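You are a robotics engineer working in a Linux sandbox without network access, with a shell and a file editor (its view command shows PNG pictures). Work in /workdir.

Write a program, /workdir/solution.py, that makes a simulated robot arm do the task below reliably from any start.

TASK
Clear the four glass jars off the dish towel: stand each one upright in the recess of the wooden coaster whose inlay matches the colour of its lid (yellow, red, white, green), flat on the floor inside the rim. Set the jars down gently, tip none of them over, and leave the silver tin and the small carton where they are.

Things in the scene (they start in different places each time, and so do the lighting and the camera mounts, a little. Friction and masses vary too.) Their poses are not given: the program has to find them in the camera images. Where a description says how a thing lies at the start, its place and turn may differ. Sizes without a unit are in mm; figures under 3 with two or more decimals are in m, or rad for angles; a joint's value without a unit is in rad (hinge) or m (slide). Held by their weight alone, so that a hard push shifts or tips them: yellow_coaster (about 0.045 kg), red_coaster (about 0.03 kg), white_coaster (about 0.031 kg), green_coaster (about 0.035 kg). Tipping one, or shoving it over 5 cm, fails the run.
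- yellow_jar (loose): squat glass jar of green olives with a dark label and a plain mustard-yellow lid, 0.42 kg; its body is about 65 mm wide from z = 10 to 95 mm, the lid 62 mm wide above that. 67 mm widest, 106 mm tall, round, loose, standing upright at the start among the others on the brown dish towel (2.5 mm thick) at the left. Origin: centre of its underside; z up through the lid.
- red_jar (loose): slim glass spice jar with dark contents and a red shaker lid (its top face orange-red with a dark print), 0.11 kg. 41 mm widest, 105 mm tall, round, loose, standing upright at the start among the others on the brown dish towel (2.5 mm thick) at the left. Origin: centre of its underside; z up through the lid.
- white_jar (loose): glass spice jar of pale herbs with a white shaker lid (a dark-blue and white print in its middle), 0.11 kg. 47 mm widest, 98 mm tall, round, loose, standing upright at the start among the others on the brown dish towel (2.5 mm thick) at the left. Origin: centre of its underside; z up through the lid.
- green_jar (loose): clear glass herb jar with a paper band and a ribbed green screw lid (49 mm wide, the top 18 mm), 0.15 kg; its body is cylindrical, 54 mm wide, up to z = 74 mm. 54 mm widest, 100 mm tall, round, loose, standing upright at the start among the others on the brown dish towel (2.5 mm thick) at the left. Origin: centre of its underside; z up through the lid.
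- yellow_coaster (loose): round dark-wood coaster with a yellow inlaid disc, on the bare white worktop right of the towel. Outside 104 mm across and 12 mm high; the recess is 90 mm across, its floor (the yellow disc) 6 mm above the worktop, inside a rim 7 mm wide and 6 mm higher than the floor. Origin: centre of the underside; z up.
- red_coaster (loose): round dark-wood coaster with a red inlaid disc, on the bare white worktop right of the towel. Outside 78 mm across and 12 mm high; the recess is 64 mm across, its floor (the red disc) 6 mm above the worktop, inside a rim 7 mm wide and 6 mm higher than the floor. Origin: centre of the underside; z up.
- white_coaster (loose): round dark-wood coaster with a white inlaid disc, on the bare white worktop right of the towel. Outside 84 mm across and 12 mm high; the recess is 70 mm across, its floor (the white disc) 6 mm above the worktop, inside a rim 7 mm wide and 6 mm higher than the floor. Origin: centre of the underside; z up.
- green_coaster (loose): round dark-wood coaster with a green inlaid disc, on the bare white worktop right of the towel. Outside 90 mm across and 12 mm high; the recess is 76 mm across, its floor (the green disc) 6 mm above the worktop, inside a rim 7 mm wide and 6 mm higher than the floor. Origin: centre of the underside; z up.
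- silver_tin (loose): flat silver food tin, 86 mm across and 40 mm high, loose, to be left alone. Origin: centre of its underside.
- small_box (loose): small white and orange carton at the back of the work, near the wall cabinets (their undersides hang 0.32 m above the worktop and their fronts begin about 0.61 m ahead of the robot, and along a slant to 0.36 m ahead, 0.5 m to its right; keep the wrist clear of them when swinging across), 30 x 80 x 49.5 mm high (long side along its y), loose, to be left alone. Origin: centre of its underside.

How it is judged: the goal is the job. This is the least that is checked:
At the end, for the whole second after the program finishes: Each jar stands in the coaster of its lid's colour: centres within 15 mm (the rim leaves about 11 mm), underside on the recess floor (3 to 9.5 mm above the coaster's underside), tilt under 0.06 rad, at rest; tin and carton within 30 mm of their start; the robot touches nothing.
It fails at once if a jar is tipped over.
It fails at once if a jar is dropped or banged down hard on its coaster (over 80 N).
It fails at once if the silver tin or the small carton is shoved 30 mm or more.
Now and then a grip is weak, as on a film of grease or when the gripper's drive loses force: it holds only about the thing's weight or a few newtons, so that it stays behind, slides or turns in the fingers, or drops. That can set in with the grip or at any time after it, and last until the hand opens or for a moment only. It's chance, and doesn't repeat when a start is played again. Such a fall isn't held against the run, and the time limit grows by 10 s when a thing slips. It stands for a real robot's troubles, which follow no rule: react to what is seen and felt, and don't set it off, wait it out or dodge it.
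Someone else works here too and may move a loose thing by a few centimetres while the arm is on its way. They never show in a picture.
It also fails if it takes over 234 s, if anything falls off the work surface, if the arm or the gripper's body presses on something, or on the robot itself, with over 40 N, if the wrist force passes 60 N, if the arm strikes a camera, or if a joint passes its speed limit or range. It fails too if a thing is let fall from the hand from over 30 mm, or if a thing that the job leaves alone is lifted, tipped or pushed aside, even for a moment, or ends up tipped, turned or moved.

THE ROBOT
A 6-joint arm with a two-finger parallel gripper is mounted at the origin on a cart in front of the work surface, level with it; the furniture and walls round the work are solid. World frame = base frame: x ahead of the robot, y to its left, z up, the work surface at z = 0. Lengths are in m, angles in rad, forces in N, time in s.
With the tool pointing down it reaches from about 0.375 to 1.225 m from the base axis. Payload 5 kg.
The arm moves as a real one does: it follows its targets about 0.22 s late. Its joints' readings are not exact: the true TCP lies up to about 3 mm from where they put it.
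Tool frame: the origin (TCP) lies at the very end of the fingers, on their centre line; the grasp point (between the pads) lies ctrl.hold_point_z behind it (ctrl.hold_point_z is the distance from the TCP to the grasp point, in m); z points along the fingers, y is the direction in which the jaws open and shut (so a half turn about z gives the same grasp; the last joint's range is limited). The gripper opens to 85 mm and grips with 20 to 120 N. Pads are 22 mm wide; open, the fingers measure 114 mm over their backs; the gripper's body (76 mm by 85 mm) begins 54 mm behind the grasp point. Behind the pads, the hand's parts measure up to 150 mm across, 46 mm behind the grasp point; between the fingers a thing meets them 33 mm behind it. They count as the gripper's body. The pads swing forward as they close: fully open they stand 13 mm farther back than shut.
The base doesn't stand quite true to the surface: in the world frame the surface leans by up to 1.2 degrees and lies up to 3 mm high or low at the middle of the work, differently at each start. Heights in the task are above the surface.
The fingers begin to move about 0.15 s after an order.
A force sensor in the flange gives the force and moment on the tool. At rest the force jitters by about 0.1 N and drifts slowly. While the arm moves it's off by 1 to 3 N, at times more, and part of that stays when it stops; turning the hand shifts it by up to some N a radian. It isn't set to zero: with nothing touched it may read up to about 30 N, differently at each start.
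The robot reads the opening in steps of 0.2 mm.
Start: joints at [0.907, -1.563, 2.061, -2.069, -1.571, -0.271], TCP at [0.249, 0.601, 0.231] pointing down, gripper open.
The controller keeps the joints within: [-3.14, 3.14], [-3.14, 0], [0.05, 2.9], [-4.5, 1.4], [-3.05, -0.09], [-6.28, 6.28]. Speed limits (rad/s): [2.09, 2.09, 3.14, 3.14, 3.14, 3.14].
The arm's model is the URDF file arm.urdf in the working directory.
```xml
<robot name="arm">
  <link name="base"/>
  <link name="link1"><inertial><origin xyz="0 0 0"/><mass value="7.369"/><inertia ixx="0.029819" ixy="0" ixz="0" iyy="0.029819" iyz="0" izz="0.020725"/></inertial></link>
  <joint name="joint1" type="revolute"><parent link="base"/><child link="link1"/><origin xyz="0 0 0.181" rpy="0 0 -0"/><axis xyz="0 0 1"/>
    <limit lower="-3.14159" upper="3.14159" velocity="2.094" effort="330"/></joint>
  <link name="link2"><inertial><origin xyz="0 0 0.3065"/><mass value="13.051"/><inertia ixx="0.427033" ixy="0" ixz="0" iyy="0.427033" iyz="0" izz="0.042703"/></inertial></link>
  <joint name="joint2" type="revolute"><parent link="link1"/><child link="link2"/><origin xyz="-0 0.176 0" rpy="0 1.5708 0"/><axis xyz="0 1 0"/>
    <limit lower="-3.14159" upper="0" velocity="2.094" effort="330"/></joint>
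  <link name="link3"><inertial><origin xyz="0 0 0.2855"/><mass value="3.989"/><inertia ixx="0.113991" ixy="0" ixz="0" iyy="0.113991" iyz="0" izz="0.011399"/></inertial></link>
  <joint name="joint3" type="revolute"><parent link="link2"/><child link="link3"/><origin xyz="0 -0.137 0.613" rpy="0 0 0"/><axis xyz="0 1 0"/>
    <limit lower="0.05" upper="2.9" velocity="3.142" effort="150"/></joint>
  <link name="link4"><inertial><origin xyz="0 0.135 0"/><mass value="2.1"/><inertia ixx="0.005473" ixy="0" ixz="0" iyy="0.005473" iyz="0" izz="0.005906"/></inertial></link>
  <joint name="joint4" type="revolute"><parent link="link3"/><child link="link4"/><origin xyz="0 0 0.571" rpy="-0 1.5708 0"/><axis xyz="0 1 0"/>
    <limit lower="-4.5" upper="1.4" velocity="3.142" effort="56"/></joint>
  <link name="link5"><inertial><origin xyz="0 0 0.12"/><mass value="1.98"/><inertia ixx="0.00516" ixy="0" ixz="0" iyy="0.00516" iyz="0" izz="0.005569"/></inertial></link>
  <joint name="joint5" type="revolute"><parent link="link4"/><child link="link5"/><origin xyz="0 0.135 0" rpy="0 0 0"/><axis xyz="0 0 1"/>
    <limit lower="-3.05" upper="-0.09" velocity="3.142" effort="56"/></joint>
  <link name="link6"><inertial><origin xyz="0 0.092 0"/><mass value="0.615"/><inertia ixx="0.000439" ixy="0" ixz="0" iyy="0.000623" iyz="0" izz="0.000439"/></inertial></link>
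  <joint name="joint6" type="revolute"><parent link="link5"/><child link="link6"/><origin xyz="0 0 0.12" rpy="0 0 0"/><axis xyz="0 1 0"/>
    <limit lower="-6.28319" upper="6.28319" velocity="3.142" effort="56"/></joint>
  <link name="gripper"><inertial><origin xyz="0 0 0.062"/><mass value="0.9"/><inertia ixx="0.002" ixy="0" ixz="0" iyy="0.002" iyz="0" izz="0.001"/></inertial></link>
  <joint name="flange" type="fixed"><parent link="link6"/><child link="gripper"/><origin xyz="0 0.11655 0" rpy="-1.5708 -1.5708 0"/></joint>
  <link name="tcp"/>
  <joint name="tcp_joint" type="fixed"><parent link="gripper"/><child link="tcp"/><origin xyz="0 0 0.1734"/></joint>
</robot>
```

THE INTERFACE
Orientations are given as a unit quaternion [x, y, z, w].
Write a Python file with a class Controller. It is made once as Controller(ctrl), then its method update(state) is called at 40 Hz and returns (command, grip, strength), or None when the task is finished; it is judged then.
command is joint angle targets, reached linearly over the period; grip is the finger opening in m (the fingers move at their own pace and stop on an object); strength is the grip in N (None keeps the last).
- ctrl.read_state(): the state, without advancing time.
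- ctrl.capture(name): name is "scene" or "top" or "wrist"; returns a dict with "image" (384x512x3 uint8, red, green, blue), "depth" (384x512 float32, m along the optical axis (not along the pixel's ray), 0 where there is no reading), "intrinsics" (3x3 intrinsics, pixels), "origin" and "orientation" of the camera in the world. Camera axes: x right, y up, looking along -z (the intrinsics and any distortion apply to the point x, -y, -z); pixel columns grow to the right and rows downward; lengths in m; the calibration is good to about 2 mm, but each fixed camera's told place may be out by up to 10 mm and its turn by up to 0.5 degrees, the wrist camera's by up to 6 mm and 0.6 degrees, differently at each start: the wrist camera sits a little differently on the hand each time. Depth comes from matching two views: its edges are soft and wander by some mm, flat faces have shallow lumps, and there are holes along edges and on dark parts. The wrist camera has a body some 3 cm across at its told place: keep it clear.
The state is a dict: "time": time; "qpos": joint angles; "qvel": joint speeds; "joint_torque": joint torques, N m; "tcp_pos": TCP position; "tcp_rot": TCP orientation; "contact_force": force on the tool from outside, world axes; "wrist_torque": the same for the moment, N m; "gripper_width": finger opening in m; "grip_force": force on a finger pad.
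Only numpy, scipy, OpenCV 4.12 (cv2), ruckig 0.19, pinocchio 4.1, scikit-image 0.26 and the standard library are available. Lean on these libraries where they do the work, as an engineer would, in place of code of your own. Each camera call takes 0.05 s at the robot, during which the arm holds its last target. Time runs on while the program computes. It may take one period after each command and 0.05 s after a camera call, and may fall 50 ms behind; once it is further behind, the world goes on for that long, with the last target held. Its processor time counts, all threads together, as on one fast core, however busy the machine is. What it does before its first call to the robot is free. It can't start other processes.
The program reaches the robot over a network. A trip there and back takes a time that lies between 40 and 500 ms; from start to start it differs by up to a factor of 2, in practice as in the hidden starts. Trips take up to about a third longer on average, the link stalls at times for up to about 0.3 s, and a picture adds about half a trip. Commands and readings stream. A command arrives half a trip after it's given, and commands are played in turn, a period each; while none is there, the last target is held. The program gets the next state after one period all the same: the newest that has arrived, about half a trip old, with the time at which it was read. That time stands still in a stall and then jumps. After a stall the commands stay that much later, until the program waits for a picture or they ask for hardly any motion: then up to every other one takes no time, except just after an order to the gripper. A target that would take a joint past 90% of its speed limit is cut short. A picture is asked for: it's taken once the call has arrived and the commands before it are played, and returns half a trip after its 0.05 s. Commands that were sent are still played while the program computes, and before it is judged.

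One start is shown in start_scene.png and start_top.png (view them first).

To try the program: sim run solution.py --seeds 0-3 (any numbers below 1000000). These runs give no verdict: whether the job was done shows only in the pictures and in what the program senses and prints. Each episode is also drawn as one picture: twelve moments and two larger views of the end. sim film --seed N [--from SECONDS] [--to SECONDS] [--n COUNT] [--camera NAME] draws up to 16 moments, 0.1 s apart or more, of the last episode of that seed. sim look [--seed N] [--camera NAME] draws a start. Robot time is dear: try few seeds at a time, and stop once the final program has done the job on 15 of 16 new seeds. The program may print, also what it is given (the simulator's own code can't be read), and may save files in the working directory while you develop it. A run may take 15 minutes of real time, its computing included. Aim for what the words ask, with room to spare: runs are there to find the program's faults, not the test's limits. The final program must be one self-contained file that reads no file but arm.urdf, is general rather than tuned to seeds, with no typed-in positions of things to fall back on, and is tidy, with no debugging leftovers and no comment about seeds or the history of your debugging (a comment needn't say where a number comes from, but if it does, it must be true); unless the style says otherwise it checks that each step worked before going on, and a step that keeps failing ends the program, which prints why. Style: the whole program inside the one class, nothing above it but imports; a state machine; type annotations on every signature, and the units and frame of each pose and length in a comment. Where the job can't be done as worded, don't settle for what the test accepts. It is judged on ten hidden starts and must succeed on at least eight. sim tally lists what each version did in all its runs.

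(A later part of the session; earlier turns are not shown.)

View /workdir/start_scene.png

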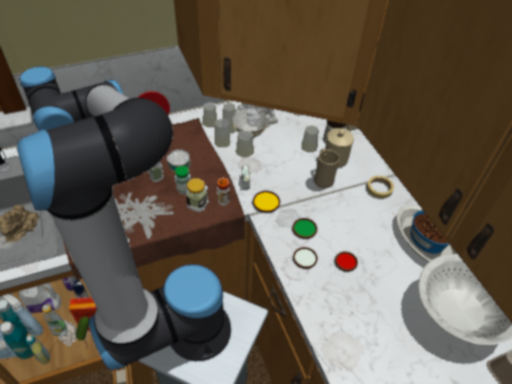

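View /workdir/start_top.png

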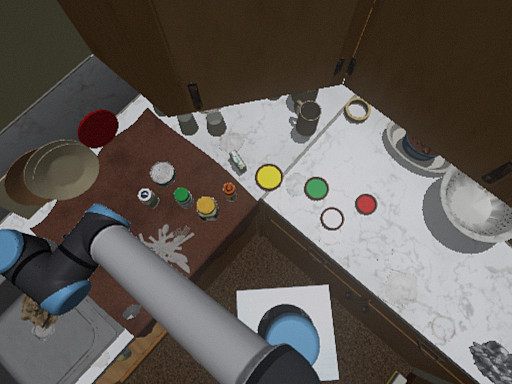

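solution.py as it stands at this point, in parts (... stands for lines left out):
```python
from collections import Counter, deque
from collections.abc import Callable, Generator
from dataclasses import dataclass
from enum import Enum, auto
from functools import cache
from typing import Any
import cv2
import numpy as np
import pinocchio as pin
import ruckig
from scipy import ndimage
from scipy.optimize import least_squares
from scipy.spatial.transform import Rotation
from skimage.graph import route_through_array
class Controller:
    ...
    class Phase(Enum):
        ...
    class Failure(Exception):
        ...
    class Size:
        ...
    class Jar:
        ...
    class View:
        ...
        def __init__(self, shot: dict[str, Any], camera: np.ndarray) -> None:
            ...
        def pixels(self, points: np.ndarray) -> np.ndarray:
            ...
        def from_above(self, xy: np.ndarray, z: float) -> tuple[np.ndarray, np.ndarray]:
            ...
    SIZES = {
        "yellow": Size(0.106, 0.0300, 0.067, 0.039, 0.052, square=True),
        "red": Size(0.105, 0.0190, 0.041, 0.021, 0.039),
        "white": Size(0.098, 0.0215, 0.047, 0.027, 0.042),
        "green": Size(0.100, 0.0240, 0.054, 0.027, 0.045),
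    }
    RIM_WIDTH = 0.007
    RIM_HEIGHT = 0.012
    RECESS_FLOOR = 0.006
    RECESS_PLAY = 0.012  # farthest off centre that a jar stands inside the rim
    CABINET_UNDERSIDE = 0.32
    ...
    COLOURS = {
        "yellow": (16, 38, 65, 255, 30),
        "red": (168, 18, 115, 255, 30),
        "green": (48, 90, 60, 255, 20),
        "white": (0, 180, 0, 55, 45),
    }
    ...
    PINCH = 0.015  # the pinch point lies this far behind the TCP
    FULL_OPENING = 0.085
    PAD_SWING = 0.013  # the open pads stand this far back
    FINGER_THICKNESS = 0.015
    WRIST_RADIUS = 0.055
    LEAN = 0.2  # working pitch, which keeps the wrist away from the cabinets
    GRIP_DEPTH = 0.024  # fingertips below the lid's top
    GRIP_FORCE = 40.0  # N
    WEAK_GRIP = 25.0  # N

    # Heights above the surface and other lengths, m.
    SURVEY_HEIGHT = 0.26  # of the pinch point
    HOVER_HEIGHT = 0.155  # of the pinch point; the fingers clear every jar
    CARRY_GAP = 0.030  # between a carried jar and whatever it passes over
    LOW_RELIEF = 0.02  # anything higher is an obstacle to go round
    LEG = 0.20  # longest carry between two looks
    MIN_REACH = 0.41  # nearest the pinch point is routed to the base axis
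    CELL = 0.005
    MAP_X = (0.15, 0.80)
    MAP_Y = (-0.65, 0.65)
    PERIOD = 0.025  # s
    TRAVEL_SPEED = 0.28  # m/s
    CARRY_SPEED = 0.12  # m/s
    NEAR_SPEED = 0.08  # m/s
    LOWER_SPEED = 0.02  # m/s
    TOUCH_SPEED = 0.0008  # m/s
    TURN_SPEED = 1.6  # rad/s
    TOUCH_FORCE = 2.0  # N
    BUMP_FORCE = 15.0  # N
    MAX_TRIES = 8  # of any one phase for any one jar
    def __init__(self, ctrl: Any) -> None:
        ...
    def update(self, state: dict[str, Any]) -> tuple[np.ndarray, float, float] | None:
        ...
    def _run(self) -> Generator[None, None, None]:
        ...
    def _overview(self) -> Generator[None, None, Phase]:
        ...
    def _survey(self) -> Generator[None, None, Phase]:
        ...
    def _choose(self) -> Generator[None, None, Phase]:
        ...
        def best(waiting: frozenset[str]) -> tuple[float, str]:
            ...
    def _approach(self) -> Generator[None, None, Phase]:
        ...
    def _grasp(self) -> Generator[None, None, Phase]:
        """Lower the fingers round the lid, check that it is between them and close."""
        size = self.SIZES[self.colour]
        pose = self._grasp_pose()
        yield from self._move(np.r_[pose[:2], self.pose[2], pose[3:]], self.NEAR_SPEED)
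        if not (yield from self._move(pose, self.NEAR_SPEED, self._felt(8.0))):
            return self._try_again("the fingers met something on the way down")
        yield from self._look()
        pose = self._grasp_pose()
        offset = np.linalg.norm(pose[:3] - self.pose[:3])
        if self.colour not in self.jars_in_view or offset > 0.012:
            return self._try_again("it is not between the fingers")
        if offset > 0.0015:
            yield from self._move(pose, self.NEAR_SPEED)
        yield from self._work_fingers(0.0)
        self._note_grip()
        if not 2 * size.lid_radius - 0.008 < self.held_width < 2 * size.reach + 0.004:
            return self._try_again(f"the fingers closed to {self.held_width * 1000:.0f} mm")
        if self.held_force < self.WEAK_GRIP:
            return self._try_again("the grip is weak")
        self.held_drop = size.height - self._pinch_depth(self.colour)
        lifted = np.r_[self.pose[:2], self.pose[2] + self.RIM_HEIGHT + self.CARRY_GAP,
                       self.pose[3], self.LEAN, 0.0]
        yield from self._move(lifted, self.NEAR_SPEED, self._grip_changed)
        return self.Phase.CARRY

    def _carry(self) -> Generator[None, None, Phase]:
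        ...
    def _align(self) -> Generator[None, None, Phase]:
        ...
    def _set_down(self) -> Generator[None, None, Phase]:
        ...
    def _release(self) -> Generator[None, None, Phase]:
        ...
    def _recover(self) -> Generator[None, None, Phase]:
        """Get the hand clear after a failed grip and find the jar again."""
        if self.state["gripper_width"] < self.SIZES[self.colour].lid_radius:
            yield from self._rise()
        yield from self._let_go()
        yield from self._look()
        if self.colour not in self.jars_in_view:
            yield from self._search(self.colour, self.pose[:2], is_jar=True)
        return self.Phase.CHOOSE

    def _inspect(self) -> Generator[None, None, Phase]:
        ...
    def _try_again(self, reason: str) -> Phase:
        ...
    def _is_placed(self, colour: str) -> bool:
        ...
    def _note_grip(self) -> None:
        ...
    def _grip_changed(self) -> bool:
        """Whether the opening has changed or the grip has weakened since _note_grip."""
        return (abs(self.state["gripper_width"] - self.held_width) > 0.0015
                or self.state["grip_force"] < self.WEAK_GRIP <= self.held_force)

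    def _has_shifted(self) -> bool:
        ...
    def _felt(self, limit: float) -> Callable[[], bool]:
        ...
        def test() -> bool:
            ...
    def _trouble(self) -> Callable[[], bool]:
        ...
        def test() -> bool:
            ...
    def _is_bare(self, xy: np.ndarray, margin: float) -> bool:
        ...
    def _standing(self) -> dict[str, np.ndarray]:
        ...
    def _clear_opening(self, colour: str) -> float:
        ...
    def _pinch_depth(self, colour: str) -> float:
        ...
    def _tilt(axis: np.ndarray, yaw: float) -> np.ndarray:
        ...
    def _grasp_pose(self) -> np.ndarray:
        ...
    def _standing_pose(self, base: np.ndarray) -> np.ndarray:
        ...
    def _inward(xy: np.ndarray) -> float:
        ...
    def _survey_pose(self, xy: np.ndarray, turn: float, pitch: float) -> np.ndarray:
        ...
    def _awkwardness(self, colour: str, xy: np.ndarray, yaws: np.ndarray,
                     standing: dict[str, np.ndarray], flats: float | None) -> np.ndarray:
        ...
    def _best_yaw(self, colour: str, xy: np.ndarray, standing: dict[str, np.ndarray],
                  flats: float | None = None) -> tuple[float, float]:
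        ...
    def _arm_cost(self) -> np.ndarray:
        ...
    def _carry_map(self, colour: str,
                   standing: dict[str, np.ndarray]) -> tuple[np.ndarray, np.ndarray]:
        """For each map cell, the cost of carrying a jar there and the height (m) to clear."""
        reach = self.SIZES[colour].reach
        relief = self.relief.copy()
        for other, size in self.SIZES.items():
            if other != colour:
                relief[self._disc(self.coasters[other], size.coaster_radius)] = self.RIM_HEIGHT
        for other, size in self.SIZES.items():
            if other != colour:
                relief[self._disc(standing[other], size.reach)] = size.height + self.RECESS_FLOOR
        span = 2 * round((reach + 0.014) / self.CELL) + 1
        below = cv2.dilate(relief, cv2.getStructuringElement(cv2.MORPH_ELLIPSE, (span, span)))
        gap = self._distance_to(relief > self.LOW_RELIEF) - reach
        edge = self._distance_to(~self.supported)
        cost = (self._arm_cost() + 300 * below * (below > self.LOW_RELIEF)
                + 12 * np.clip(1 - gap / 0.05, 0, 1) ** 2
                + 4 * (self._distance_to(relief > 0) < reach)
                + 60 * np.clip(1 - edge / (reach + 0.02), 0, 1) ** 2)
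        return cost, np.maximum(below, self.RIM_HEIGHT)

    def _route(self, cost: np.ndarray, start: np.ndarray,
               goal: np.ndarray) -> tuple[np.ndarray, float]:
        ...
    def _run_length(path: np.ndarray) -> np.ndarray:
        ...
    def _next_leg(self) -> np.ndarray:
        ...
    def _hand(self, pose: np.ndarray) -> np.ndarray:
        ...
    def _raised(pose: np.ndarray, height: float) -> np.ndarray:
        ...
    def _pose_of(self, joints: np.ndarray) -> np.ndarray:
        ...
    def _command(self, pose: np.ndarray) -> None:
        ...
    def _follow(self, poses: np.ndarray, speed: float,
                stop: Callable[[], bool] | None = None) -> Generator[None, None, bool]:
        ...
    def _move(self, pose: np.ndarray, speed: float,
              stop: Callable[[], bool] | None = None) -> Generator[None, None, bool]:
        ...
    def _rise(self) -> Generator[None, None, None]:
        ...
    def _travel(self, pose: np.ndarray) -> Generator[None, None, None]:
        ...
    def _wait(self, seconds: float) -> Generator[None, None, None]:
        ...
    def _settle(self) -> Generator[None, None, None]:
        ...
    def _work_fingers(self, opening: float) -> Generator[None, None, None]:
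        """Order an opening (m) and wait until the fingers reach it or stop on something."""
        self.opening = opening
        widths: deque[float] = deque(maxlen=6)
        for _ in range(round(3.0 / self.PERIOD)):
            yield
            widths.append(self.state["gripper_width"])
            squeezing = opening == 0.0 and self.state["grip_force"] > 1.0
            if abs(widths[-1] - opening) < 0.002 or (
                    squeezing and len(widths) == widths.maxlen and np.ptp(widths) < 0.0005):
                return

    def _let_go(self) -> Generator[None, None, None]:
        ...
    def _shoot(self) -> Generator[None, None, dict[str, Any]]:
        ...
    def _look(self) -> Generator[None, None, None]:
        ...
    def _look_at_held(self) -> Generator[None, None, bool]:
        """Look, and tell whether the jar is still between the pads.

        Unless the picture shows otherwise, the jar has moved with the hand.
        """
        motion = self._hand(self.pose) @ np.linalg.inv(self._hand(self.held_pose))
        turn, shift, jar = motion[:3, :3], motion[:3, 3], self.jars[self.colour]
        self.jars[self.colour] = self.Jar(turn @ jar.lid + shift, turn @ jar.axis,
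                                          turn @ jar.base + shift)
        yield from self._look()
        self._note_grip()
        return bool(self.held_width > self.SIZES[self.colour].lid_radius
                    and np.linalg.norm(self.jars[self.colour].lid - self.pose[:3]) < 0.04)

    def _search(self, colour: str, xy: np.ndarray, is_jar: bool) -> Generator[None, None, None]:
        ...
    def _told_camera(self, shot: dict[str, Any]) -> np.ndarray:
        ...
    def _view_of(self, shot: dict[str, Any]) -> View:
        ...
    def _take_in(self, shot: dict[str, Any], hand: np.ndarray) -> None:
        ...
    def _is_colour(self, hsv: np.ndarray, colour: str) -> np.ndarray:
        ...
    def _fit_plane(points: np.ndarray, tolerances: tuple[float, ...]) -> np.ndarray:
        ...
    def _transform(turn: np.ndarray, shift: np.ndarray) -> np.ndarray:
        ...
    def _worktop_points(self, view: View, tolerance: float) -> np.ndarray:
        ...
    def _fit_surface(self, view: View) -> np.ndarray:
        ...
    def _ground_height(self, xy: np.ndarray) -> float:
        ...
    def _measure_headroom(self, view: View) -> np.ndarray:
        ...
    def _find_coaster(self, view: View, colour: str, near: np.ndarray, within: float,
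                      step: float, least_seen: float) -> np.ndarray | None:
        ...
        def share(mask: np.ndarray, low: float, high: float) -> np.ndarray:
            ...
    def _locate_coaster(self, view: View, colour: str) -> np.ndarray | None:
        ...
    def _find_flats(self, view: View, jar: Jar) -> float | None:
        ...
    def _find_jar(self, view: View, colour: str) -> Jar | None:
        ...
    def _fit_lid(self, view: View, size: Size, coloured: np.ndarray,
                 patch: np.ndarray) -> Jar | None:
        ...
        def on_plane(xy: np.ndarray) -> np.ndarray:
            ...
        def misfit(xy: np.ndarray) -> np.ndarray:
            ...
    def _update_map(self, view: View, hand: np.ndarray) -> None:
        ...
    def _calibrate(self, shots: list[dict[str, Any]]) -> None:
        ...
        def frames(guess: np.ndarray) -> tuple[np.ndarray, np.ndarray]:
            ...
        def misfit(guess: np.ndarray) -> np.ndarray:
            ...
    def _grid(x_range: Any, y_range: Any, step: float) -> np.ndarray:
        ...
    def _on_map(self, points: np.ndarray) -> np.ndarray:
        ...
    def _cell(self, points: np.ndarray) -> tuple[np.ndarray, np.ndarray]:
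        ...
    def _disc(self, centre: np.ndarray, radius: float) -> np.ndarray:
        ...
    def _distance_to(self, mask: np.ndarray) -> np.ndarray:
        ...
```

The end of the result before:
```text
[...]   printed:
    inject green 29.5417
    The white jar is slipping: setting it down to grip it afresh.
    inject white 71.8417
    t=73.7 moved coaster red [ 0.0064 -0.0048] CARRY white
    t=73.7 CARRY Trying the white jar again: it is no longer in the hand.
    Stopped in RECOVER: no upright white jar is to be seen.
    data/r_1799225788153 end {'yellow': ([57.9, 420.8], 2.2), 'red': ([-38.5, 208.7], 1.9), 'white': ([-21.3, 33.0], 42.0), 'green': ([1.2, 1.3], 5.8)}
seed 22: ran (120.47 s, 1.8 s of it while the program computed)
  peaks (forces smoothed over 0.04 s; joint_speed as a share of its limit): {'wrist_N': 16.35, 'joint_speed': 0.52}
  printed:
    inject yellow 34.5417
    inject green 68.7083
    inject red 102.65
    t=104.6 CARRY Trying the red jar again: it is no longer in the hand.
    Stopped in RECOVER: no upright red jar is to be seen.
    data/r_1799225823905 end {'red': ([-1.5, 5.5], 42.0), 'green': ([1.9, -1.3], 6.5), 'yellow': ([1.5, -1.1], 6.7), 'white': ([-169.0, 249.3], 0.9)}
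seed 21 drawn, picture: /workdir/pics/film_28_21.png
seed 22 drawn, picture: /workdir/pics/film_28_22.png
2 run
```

```bash
cd /workdir; grep -A7 INJECT data/r_1799225788153.txt data/r_1799225823905.txt -h | cut -c1-200; sim film --seed 21 --from 72.2 --to 73.7 --n 16 --camera wrist; sim film --seed 22 --from 102.9 --to 104.4 --n 16 --camera wrist
```

```text
  29.5 INJECT
  31.4   look#10 pose [ 0.4758 -0.1903  0.1286  2.377   0.2     0.    ] w 0.0479 Jg Cgrwy qe 0.0002 lid-pinch [ 0.9  0.9 13. ] ax [ 0.032  -0.0265] basez 41.6 gf 38 coaster-lid [-138.5 -136.2]
  34.4   look#11 pose [ 0.3382 -0.3256  0.129   2.3759  0.2     0.    ] w 0.0479 Jg Cgy qe 0.0001 lid-pinch [ 1.  1. 13.] ax [ 0.0273 -0.0264] basez 42.0 gf 38 coaster-lid [-0.  -0.7]
  34.4 ALIGN green
  36.0   look#12 pose [ 0.3385 -0.3267  0.107   2.3759  0.238   0.0002] w 0.0479 Jg Cgy qe 0.0002 lid-pinch [ 0.6  1.2 13.1] ax [ 0.0005 -0.001 ] basez 20.1 gf 38 coaster-lid [0.1 0. ]
  36.0 SET_DOWN green
  41.1   look#13 pose [ 0.3386 -0.3267  0.0928  2.3759  0.238   0.0002] w 0.0479 Jg Cgy qe 0.0000 lid-pinch [ 0.5  1.  13.1] ax [-0.0023  0.0011] basez 5.9 gf 38 coaster-lid [0.  0.2]
  41.1 RELEASE green
--
  71.8 INJECT
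  73.7   look#25 pose [ 0.5117 -0.0862  0.1276  2.908   0.2     0.    ] w 0.0000 J Crwy qe 0.0001 coaster-lid [ 21.3 -33.9]
  73.7 !!MOVED coaster red [0.5867 0.0154] [0.5931 0.0106]
  73.7 !!SLIPPED it is no longer in the hand
  73.7 RECOVER white
  76.2   look#26 pose [ 0.5117 -0.0862  0.155   2.908   0.2     0.    ] w 0.0670 J Crwy qe 0.0000 coaster-lid [ 21.3 -33.7]
  78.1   look#27 pose [ 0.51   -0.085   0.26    2.9764  0.2     0.    ] w 0.0670 J Cgrwy qe 0.0001 coaster-lid [ 21.1 -33.5]
  80.2   look#28 pose [0.51   0.065  0.26   3.2684 0.2    0.    ] w 0.0670 Jry Crwy qe 0.0000 coaster-lid [ 21.2 -33.6]
--
  34.5 INJECT
  36.7   look#10 pose [ 0.45   -0.1     0.1328  2.5684  0.2     0.    ] w 0.0621 Jy Cwy qe 0.0005 lid-pinch [ 0.4  1.4 15.2] ax [ 0.0062 -0.0131] basez 42.0 gf 42 flats 10 coaster-lid [ -51.4 -164.2]
  39.8   look#11 pose [ 0.399  -0.2628  0.1328  2.5684  0.2     0.    ] w 0.0621 Jy Cgry qe 0.0005 lid-pinch [ 0.8  1.5 15.2] ax [ 0.0051 -0.0124] basez 42.0 gf 42 flats 10 coaster-lid [-0.8 -2.2]
  39.8 ALIGN yellow
  41.7   look#12 pose [ 0.3988 -0.2663  0.1108  2.5684  0.2     0.    ] w 0.0621 Jy Cgry qe 0.0004 lid-pinch [ 0.6  1.3 15.4] ax [ 0.0041 -0.0133] basez 20.2 gf 42 flats 9 coaster-lid [-0.5  1.2]
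  41.7 SET_DOWN yellow
  48.0   look#13 pose [ 0.3987 -0.2665  0.0964  2.5684  0.2     0.    ] w 0.0621 Jy Cgy qe 0.0000 lid-pinch [ 0.5  1.2 15.6] ax [-0.0033 -0.0052] basez 6.0 gf 43 flats 9 coaster-lid [-0.4  1.7]
  48.0 RELEASE yellow
--
  68.7 INJECT
  71.1   look#20 pose [ 0.5412 -0.1249  0.1287  2.9013  0.2     0.    ] w 0.0477 Jg Cgrwy qe 0.0002 lid-pinch [0.1 1.3 8. ] ax [ 0.022  -0.0045] basez 36.7 gf 27 coaster-lid [ 6.5 -8.5]
  71.1 ALIGN green
  73.0   look#21 pose [ 0.5499 -0.1339  0.112   2.9013  0.2     0.    ] w 0.0477 Jg Cgrwy qe 0.0001 lid-pinch [0.4 1.3 8.1] ax [ 0.0229 -0.0033] basez 20.2 gf 27 coaster-lid [-2.5  0.1]
  73.0 SET_DOWN green
  78.7   look#22 pose [ 0.5497 -0.1341  0.0978  2.9013  0.2     0.    ] w 0.0477 Jg Cgrwy qe 0.0001 lid-pinch [-0.   1.2  8.2] ax [ 0.0143 -0.0027] basez 6.0 gf 27 coaster-lid [-2.   0.4]
  78.7 RELEASE green
  81.7   look#23 pose [ 0.5497 -0.1341  0.155   2.9013  0.2     0.    ] w 0.0741 Jg Cgrwy qe 0.0000 lid-pinch [ -1.5   2.  -49.3] ax [-0.0082  0.0046] basez 5.7 gf 0 coaster-lid [-0.3 -0.2]
--
 102.7 INJECT
 104.6   look#30 pose [ 0.5535 -0.2567  0.1354  2.4885  0.2     0.    ] w 0.0000 Jg Cgry qe 0.0000 coaster-lid [ 1.4 -6.5]
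 104.6 !!SLIPPED it is no longer in the hand
 104.6 RECOVER red
 107.5   look#31 pose [ 0.5535 -0.2567  0.155   2.4885  0.2     0.    ] w 0.0610 Jg Cgry qe 0.0000 coaster-lid [ 1.5 -6.7]
 110.0   look#32 pose [ 0.495  -0.195   0.26    2.7663  0.2     0.    ] w 0.0610 Jgy Cgrwy qe 0.0000 coaster-lid [ 1.1 -5.7]
 112.2   look#33 pose [ 0.53   -0.115   0.26    2.9279  0.2     0.    ] w 0.0610 Jgy Cgrwy qe 0.0000 coaster-lid [ 1.3 -5.8]
 114.3   look#34 pose [ 0.52   -0.17    0.26    2.8256  0.3     0.    ] w 0.0610 Jgy Cgrwy qe 0.0000 coaster-lid [ 1.1 -6. ]
picture: /workdir/pics/part_0_21.png
picture: /workdir/pics/part_1_22.png
```

View /workdir/pics/part_0_21.png

View /workdir/pics/part_1_22.png

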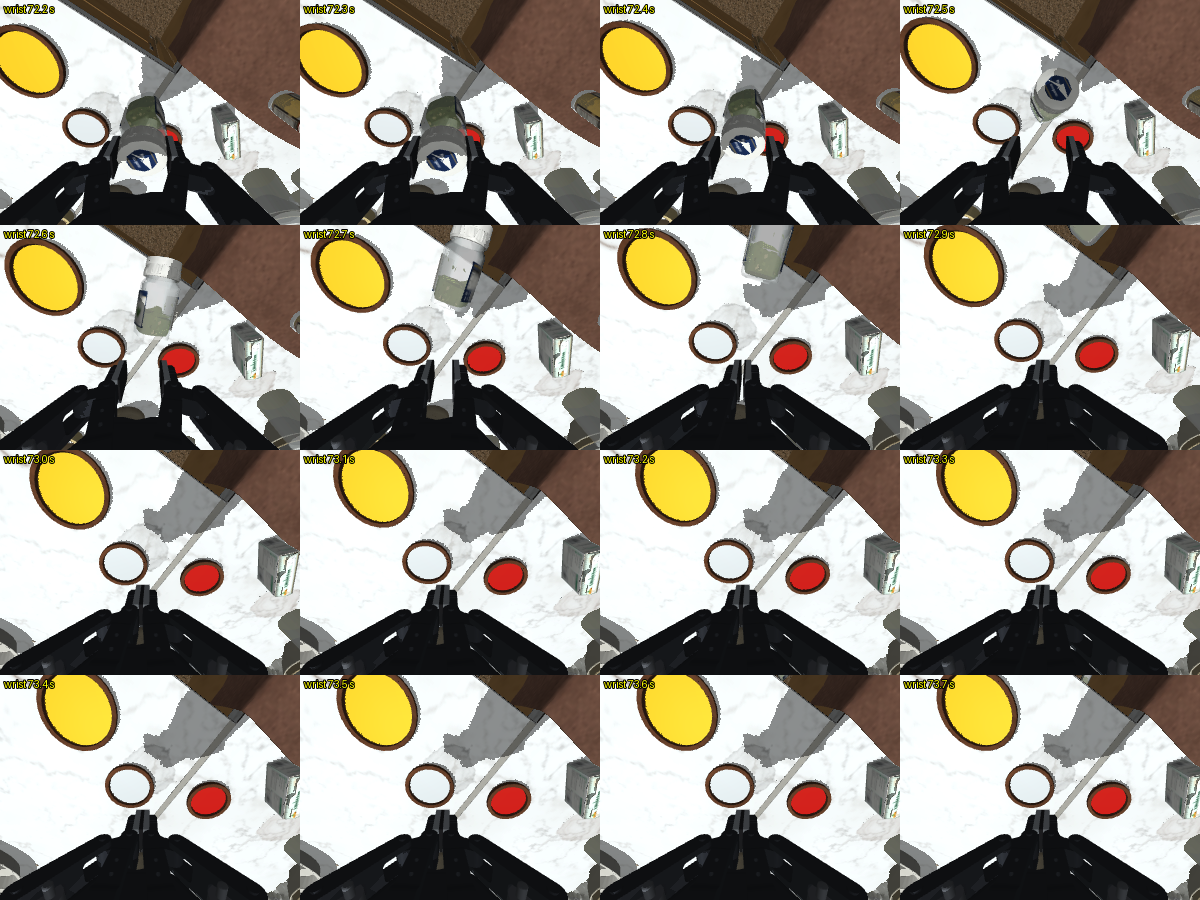

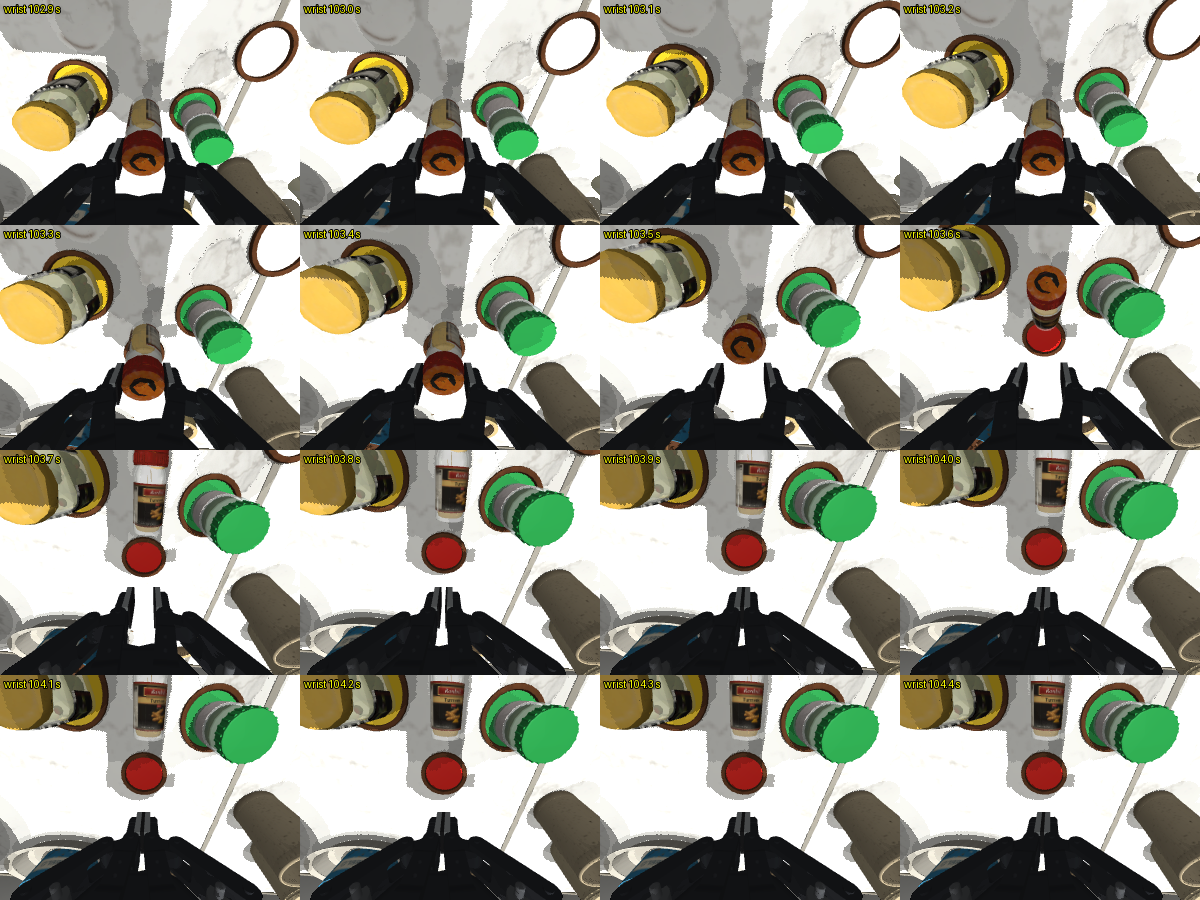

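```bash
cd /workdir; cat > exp.txt <<'E'
_B=Controller
class Controller(_B):
    def _carry(s):
        yield from s._settle(); w=s.state['gripper_width']; print(s.colour,w,s.state['grip_force'])
        for g in (.012,.008,.006,.004,.003,.002,.0015,.001,.0005):
            s.opening=w-g; yield from s._wait(1.0); print(g,round(s.state['gripper_width'],4),round(s.state['grip_force'],1))
        return s.Phase.DONE
E
cat solution.py exp.txt > dev2.py; sim run dev2.py --seeds 21
```

```text
seed 21: ran (36.11 s, 0.93 s of it while the program computed)
  peaks (forces smoothed over 0.04 s; joint_speed as a share of its limit): {'wrist_N': 7.75, 'joint_speed': 0.53}
  printed:
    green 0.047889 41.24261256336467
    0.012 0.0479 41.2
    0.008 0.0479 41.2
    0.006 0.0479 41.2
    0.004 0.0479 41.2
    0.003 0.0479 41.2
    0.002 0.0479 41.2
    0.0015 0.0479 41.2
    0.001 0.0479 41.2
    0.0005 0.0479 41.2
    All four jars stand in their coasters.
seed 21 drawn, picture: /workdir/pics/film_29_21.png
1 run
```

```bash
cd /workdir; python - <<'E'
s=open('solution.py').read()
def rep(a,b,n=1):
    global s
    assert s.count(a)>=1,a
    s=s.replace(a,b)
rep('''        self.held_drop = size''','''        # Fingers ordered fully shut would snap at a slipping jar's lid and flick it over.
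        self.opening = min(self.held_width, 2 * size.lid_radius + 0.002) - 0.0015
        self.held_drop = size''')
rep('''        if self.state["gripper_width"] < self.SIZES[self.colour].lid_radius:
            yield from self._rise()
''','')
rep('''bool(self.held_width > self.SIZES[self.colour].lid_radius
''','''bool(self.held_force > self.PAD_CONTACT
''')
rep('''self.state["grip_force"] > 1.0''','''self.state["grip_force"] > self.PAD_CONTACT''')
rep("    WEAK_GRIP = 25.0  # N\n","    WEAK_GRIP = 25.0  # N\n    PAD_CONTACT = 0.5  # N\n")
rep('''or self.state["grip_force"] < self.WEAK_GRIP <= self.held_force)''','''or self.state["grip_force"] < 0.6 * self.held_force)''')
rep('''        lifted = np.r_[self.pose[:2], self.pose[2] + self.RIM_HEIGHT + self.CARRY_GAP,
                       self.pose[3], self.LEAN, 0.0]
''','''        upright = np.r_[self.pose[:4], self.LEAN, 0.0]
        lifted = self._raised(upright, self.RIM_HEIGHT + self.CARRY_GAP)
''')
open('solution.py','w').write(s)
E
sed -i 's/WHERE=.*/WHERE=[0.3,0.2,0.25,0.15]/; s/s.n=8; s.w=st\[.gripper_width.\]+.002/s.n=10; s.w=st["gripper_width"]+.004/' inject.txt
cat solution.py wrap.txt inject.txt > dev2.py; sim run dev2.py --seeds 21-22
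```

```text
seed 21: ran (45.54 s, 1.2 s of it while the program computed)
  peaks (forces smoothed over 0.04 s; joint_speed as a share of its limit): {'wrist_N': 7.66, 'joint_speed': 0.53}
  printed:
    inject green 29.425
    t=31.3 CARRY Trying the green jar again: it is no longer in the hand.
    Stopped in RECOVER: no upright green jar is to be seen.
    data/r_1799226240787 end {'yellow': ([57.3, 421.3], 1.8), 'red': ([-38.3, 209.2], 2.2), 'white': ([-173.4, 351.8], 1.4), 'green': ([134.8, 180.7], 42.0)}
seed 22: ran (120.85 s, 2.08 s of it while the program computed)
  peaks (forces smoothed over 0.04 s; joint_speed as a share of its limit): {'wrist_N': 16.74, 'joint_speed': 0.52}
  printed:
    inject yellow 35.4333
    t=37.8 CARRY Trying the yellow jar again: it is no longer in the hand.
    The yellow jar is slipping: setting it down to grip it afresh.
    inject green 102.0417
    t=104.1 CARRY Trying the green jar again: it is no longer in the hand.
    Stopped in RECOVER: no upright green jar is to be seen.
    data/r_1799226358468 end {'red': ([-90.5, 683.9], 1.3), 'green': ([-79.7, 137.5], 42.0), 'yellow': ([1.0, -0.0], 6.3), 'white': ([-170.2, 255.0], 1.3)}
seed 21 drawn, picture: /workdir/pics/film_31_21.png
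seed 22 drawn, picture: /workdir/pics/film_31_22.png
2 run
```

```bash
cd /workdir; sim film --seed 21 --from 29.7 --to 31.2 --n 16 --camera wrist; sim film --seed 22 --from 102.4 --to 103.9 --n 16 --camera wrist; grep -A7 INJECT data/r_1799226358468.txt | cut -c1-190
```

View /workdir/pics/part_2_21.png

View /workdir/pics/part_3_22.png

```text
picture: /workdir/pics/part_2_21.png
picture: /workdir/pics/part_3_22.png
  35.4 INJECT
  37.8   look#11 pose [ 0.45   -0.0754  0.1331  2.5684  0.2     0.    ] w 0.0604 Jy Cgry qe 0.0000 lid-pinch [ 44.9  85.5 -15.4] ax [-0.0008 -0.0017] basez 11.6 gf 0 flats -2 coaster-lid [ -
  37.8 !!SLIPPED it is no longer in the hand
  37.8 RECOVER yellow
  40.6   look#12 pose [ 0.45   -0.0754  0.155   2.5684  0.2     0.    ] w 0.0851 Jy Cgry qe 0.0000 lid-pinch [ 45.2  85.5 -37.3] ax [-0.0017 -0.0036] basez 11.7 gf 0 flats -3 coaster-lid [ -
  40.6 CHOOSE yellow
  40.7 APPROACH yellow
  43.1   look#13 pose [0.4953 0.0101 0.155  2.5292 0.2    0.    ] w 0.0851 Jy Cgry qe 0.0000 lid-pinch [  0.2   0.6 -37.4] ax [-0.0006 -0.0061] basez 11.6 gf 0 flats 1 coaster-lid [ -96.9 -2
--
 102.0 INJECT
 104.1   look#31 pose [0.4671 0.005  0.1287 2.9004 0.2    0.    ] w 0.0467 J Cgrw qe 0.0000 coaster-lid [  80.6 -137.1]
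 104.1 !!SLIPPED it is no longer in the hand
 104.1 RECOVER green
 106.9   look#32 pose [0.4671 0.005  0.155  2.9004 0.2    0.    ] w 0.0741 J Cgrwy qe 0.0000 coaster-lid [  79.9 -137.7]
 109.1   look#33 pose [0.465  0.005  0.26   3.1523 0.2    0.    ] w 0.0741 J Cgrwy qe 0.0001 coaster-lid [  80.  -137.8]
 111.6   look#34 pose [0.465  0.155  0.26   3.4633 0.2    0.    ] w 0.0741 Jrw Cgw qe 0.0000 coaster-lid [  79.8 -138.1]
 114.1   look#35 pose [0.515  0.     0.26   3.1416 0.3    0.    ] w 0.0741 J Cgrwy qe 0.0000 coaster-lid [  80. -138.]
```

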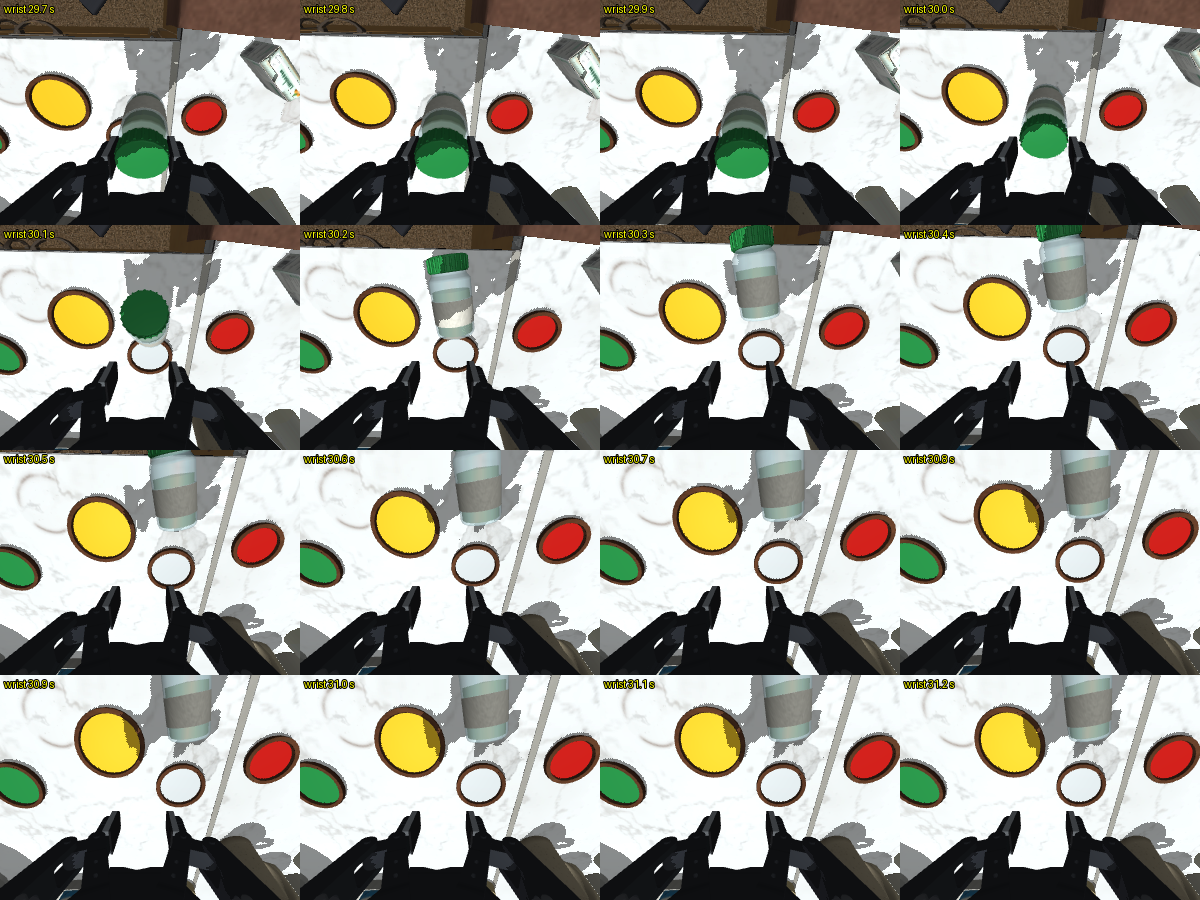

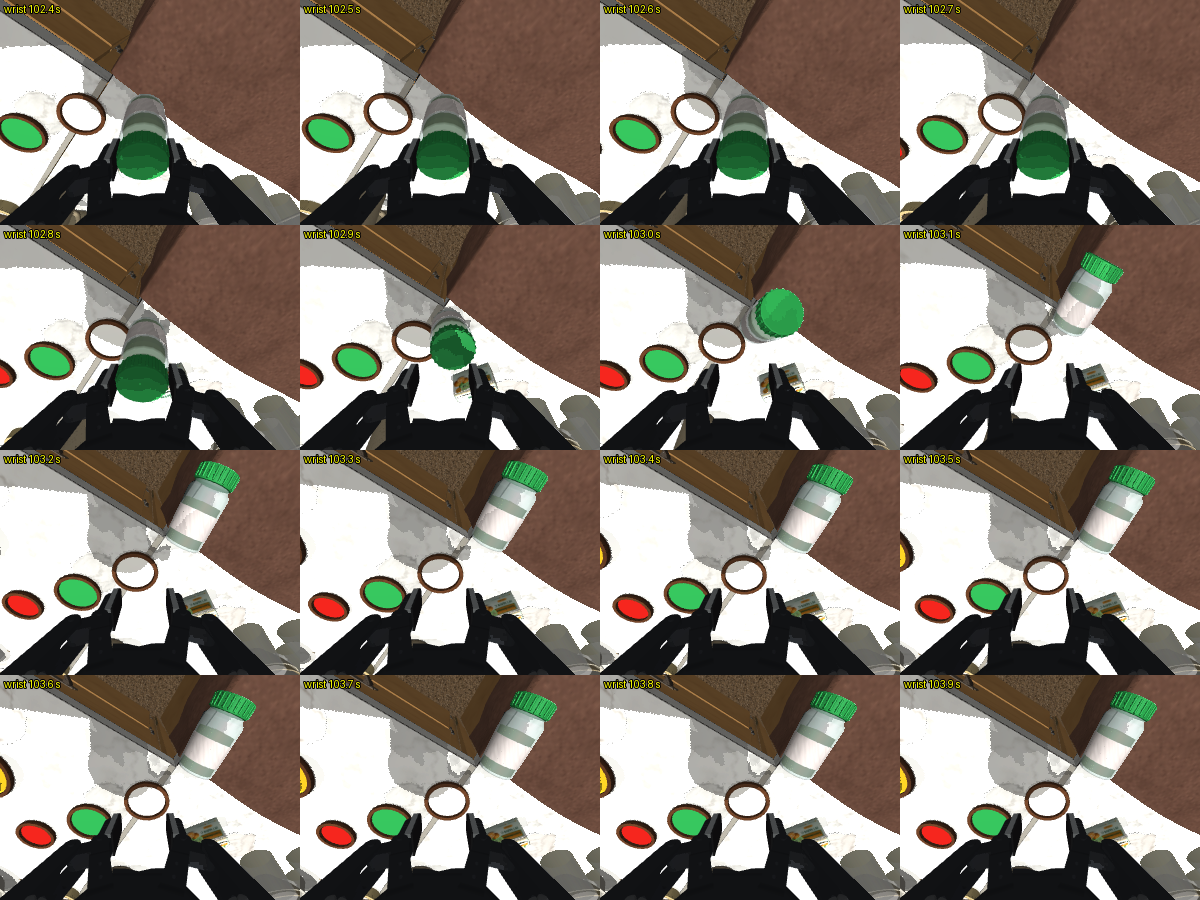

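```bash
cd /workdir; awk '$1>43 && $1<72' data/r_1799226358468.txt | cut -c1-190
cat > weak.py <<'E'
import pickle,glob,numpy as np,sys
for f in sorted(glob.glob('data/r_*.pkl'))[-int(sys.argv[1]):]:
    if 'INJECT' in open(f[:-3]+'txt').read(): continue
    L=pickle.load(open(f,'rb')); t0=None; ev=None
    for st,p,o,ph in L:
        g=st['grip_force']; closed=o<st['gripper_width']-.0003 and ph in('GRASP','CARRY','ALIGN','SET_DOWN')
        if closed and t0 is None and g>30: t0=st['time']
        if closed and t0 is not None and g<24:
            if ev is None: ev=[st['time'],ph,[]]
            ev[2].append(g)
        elif ev: print(f[7:-4],f'at {ev[0]:.1f}: {ev[0]-t0:.1f}s after closing',ev[1],f'for {st["time"]-ev[0]:.1f}s force {np.median(ev[2]):.1f} min {min(ev[2]):.1f}'); ev=None
        if not closed: t0=None
E
python weak.py 99
python - <<'E'
s=open('solution.py').read()
s=s.replace("# Fingers ordered fully shut would snap at a slipping jar's lid and flick it over.","# Aim just inside the jar, so that the fingers do not snap shut on it if it slips.")
s=s.replace("+ 4 * (self._distance_to(relief > 0) < reach)","+ 7 * (self._distance_to(relief > 0) < reach)")
open('solution.py','w').write(s)
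E
cat > inject.txt <<'E'
_Logged=Controller
class Controller(_Logged):
    def update(s,st):
        p=s.pose.copy(); r=super().update(st)
        if not hasattr(s,'hit'): s.hit=[]; s.n=0
        if r is not None and s.phase.name=='CARRY' and s.colour not in s.hit and np.linalg.norm(s.pose[:2]-p[:2])>.0027 and s._is_bare(s.pose[:2],.02):
            s.hit.append(s.colour); s.n=10; s.w=st['gripper_width']+.004; print('inject',s.colour,st['time'],s.pose[:3]); s.say('INJECT')
        if s.n and r is not None: s.n-=1; return r[0],s.w,r[2]
        return r
E
cat solution.py wrap.txt inject.txt > dev2.py; sim run dev2.py --seeds 21-22
```

```text
  43.1   look#13 pose [0.4953 0.0101 0.155  2.5292 0.2    0.    ] w 0.0851 Jy Cgry qe 0.0000 lid-pinch [  0.2   0.6 -37.4] ax [-0.0006 -0.0061] basez 11.6 gf 0 flats 1 coaster-lid [ -96.9 -2
  43.1 GRASP yellow
  45.7   look#14 pose [0.4955 0.0108 0.1005 2.5292 0.2    0.    ] w 0.0851 Jy Cy qe 0.0000 lid-pinch [-0.1 -0.1 16.8] ax [ 0.0002 -0.0018] basez 11.3 gf 0 flats 1 coaster-lid [ -96.4 -269. ]
  47.6 CARRY yellow
  48.8   look#15 pose [0.4955 0.0108 0.1425 2.5292 0.2    0.    ] w 0.0604 Jy Cgry qe 0.0005 lid-pinch [0.3 1.3 9.2] ax [-0.0062  0.0015] basez 45.7 gf 44 flats -1 coaster-lid [ -97.  -273.9
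  51.2   look#16 pose [ 0.4506 -0.055   0.1388  2.569   0.2     0.    ] w 0.0604 Jy Cwy qe 0.0005 lid-pinch [0.3 1.6 9.3] ax [-0.0038  0.0014] basez 42.1 gf 44 flats -0 coaster-lid [ -51.9 -
  51.2 SET_DOWN yellow
  59.7   look#17 pose [ 0.4506 -0.055   0.0958  2.569   0.2     0.    ] w 0.0604 Jy Cwy qe 0.0001 lid-pinch [0.5 1.1 9.7] ax [-0.0011 -0.0013] basez -0.5 gf 45 flats -0 coaster-lid [ -52.8 -
  59.7 RELEASE yellow
  62.8   look#18 pose [ 0.4506 -0.055   0.155   2.569   0.2     0.    ] w 0.0851 Jy Cgrwy qe 0.0000 lid-pinch [  0.9   1.2 -49.3] ax [-0.0055 -0.0064] basez -0.3 gf 0 flats 1 coaster-lid [ -
  62.8 APPROACH yellow
  64.4   look#19 pose [ 0.4515 -0.0538  0.155   2.5955  0.2     0.    ] w 0.0851 Jy Cgrwy qe 0.0000 lid-pinch [ -0.   -0.2 -49.3] ax [-0.006  -0.0059] basez -0.3 gf 0 flats -2 coaster-lid [ 
  64.4 GRASP yellow
  66.9   look#20 pose [ 0.4516 -0.0539  0.0886  2.5955  0.2     0.    ] w 0.0851 Jy Crwy qe 0.0001 lid-pinch [-0.3 -0.3 16.8] ax [-0.0008 -0.0051] basez -0.6 gf 0 flats -1 coaster-lid [ -52.
  68.8 CARRY yellow
  70.1   look#21 pose [ 0.4516 -0.0539  0.1306  2.5955  0.2     0.    ] w 0.0612 Jy Cwy qe 0.0005 lid-pinch [ 0.5  1.1 15.4] ax [-0.0018 -0.0023] basez 40.0 gf 44 flats -1 coaster-lid [ -53.
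1799224127577 at 24.6: 0.2s after closing GRASP for 1.8s force 12.2 min 0.0
1799224142641 at 126.8: 1.1s after closing CARRY for 0.0s force 10.8 min 10.8
1799224159708 at 110.9: 0.2s after closing GRASP for 0.7s force 10.7 min 3.5
1799224517421 at 57.0: 2.2s after closing CARRY for 8.2s force 12.5 min 12.4
1799224527128 at 26.6: 0.4s after closing GRASP for 0.5s force 11.3 min 3.6
1799224527128 at 102.2: 0.3s after closing GRASP for 5.7s force 5.6 min 5.0
1799225073278 at 51.0: 0.2s after closing GRASP for 3.1s force 3.7 min 1.1
1799225073278 at 91.7: 0.3s after closing GRASP for 1.5s force 15.2 min 6.8
1799225298563 at 26.8: 0.3s after closing GRASP for 8.5s force 5.9 min 5.7
seed 21: ran (173.24 s, 2.04 s of it while the program computed)
  peaks (forces smoothed over 0.04 s; joint_speed as a share of its limit): {'wrist_N': 13.46, 'joint_speed': 0.53}
  printed:
    inject green 26.0667 [0.4707 0.1119 0.1287]
    t=27.9 CARRY Trying the green jar again: it is no longer in the hand.
    inject white 66.9417 [0.3673 0.2122 0.1278]
    t=68.8 CARRY Trying the white jar again: it is no longer in the hand.
    t=75.3 moved coaster red [-0.0064  0.0042] GRASP white
    t=77.9 moved coaster red [ 0.0063 -0.0046] CARRY white
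    inject yellow 101.9917 [0.4532 0.2496 0.1324]
    t=103.9 CARRY Trying the yellow jar again: it is no longer in the hand.
    inject red 139.1333 [0.5378 0.2173 0.1355]
    t=141.0 CARRY Trying the red jar again: it is no longer in the hand.
    t=145.1 moved jar red [ 0.0565  0.0539 -0.0405] RECOVER red
    All four jars stand in their coasters.
    data/r_1799226680535 end {'yellow': ([0.2, -0.5], 6.4), 'red': ([-0.0, -1.4], 6.5), 'white': ([0.8, 0.4], 5.9), 'green': ([1.0, 0.8], 5.8)}
seed 22: ran (237.78 s, 2.47 s of it while the program computed)
  peaks (forces smoothed over 0.04 s; joint_speed as a share of its limit): {'wrist_N': 16.22, 'joint_speed': 0.52}
  printed:
    inject yellow 31.0833 [0.4759 0.1267 0.1329]
    t=33.2 CARRY Trying the yellow jar again: it is no longer in the hand.
    inject green 78.5 [0.505  0.1566 0.1287]
    t=80.9 CARRY Trying the green jar again: it is no longer in the hand.
    inject red 119.7833 [0.4564 0.4057 0.1356]
    t=122.1 CARRY Trying the red jar again: it is no longer in the hand.
    The red jar is slipping: setting it down to grip it afresh.
    inject white 184.1333 [0.358  0.2297 0.1282]
    t=186.5 CARRY Trying the white jar again: it is no longer in the hand.
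    The white jar is slipping: setting it down to grip it afresh.
    data/r_1799226759546 end {'red': ([2.2, -5.1], 6.3), 'green': ([0.4, 1.4], 5.1), 'yellow': ([0.5, 1.7], 5.8), 'white': ([-0.3, -1.7], 20.2)}
    All four jars stand in their coasters.
    data/r_1799226772491 end {'red': ([0.2, -0.5], 6.3), 'green': ([0.9, -0.9], 6.0), 'yellow': ([1.2, -0.5], 6.5), 'white': ([-0.9, 0.3], 5.5)}
seed 21 drawn, picture: /workdir/pics/film_33_21.png
seed 22 drawn, picture: /workdir/pics/film_33_22.png
2 run
```

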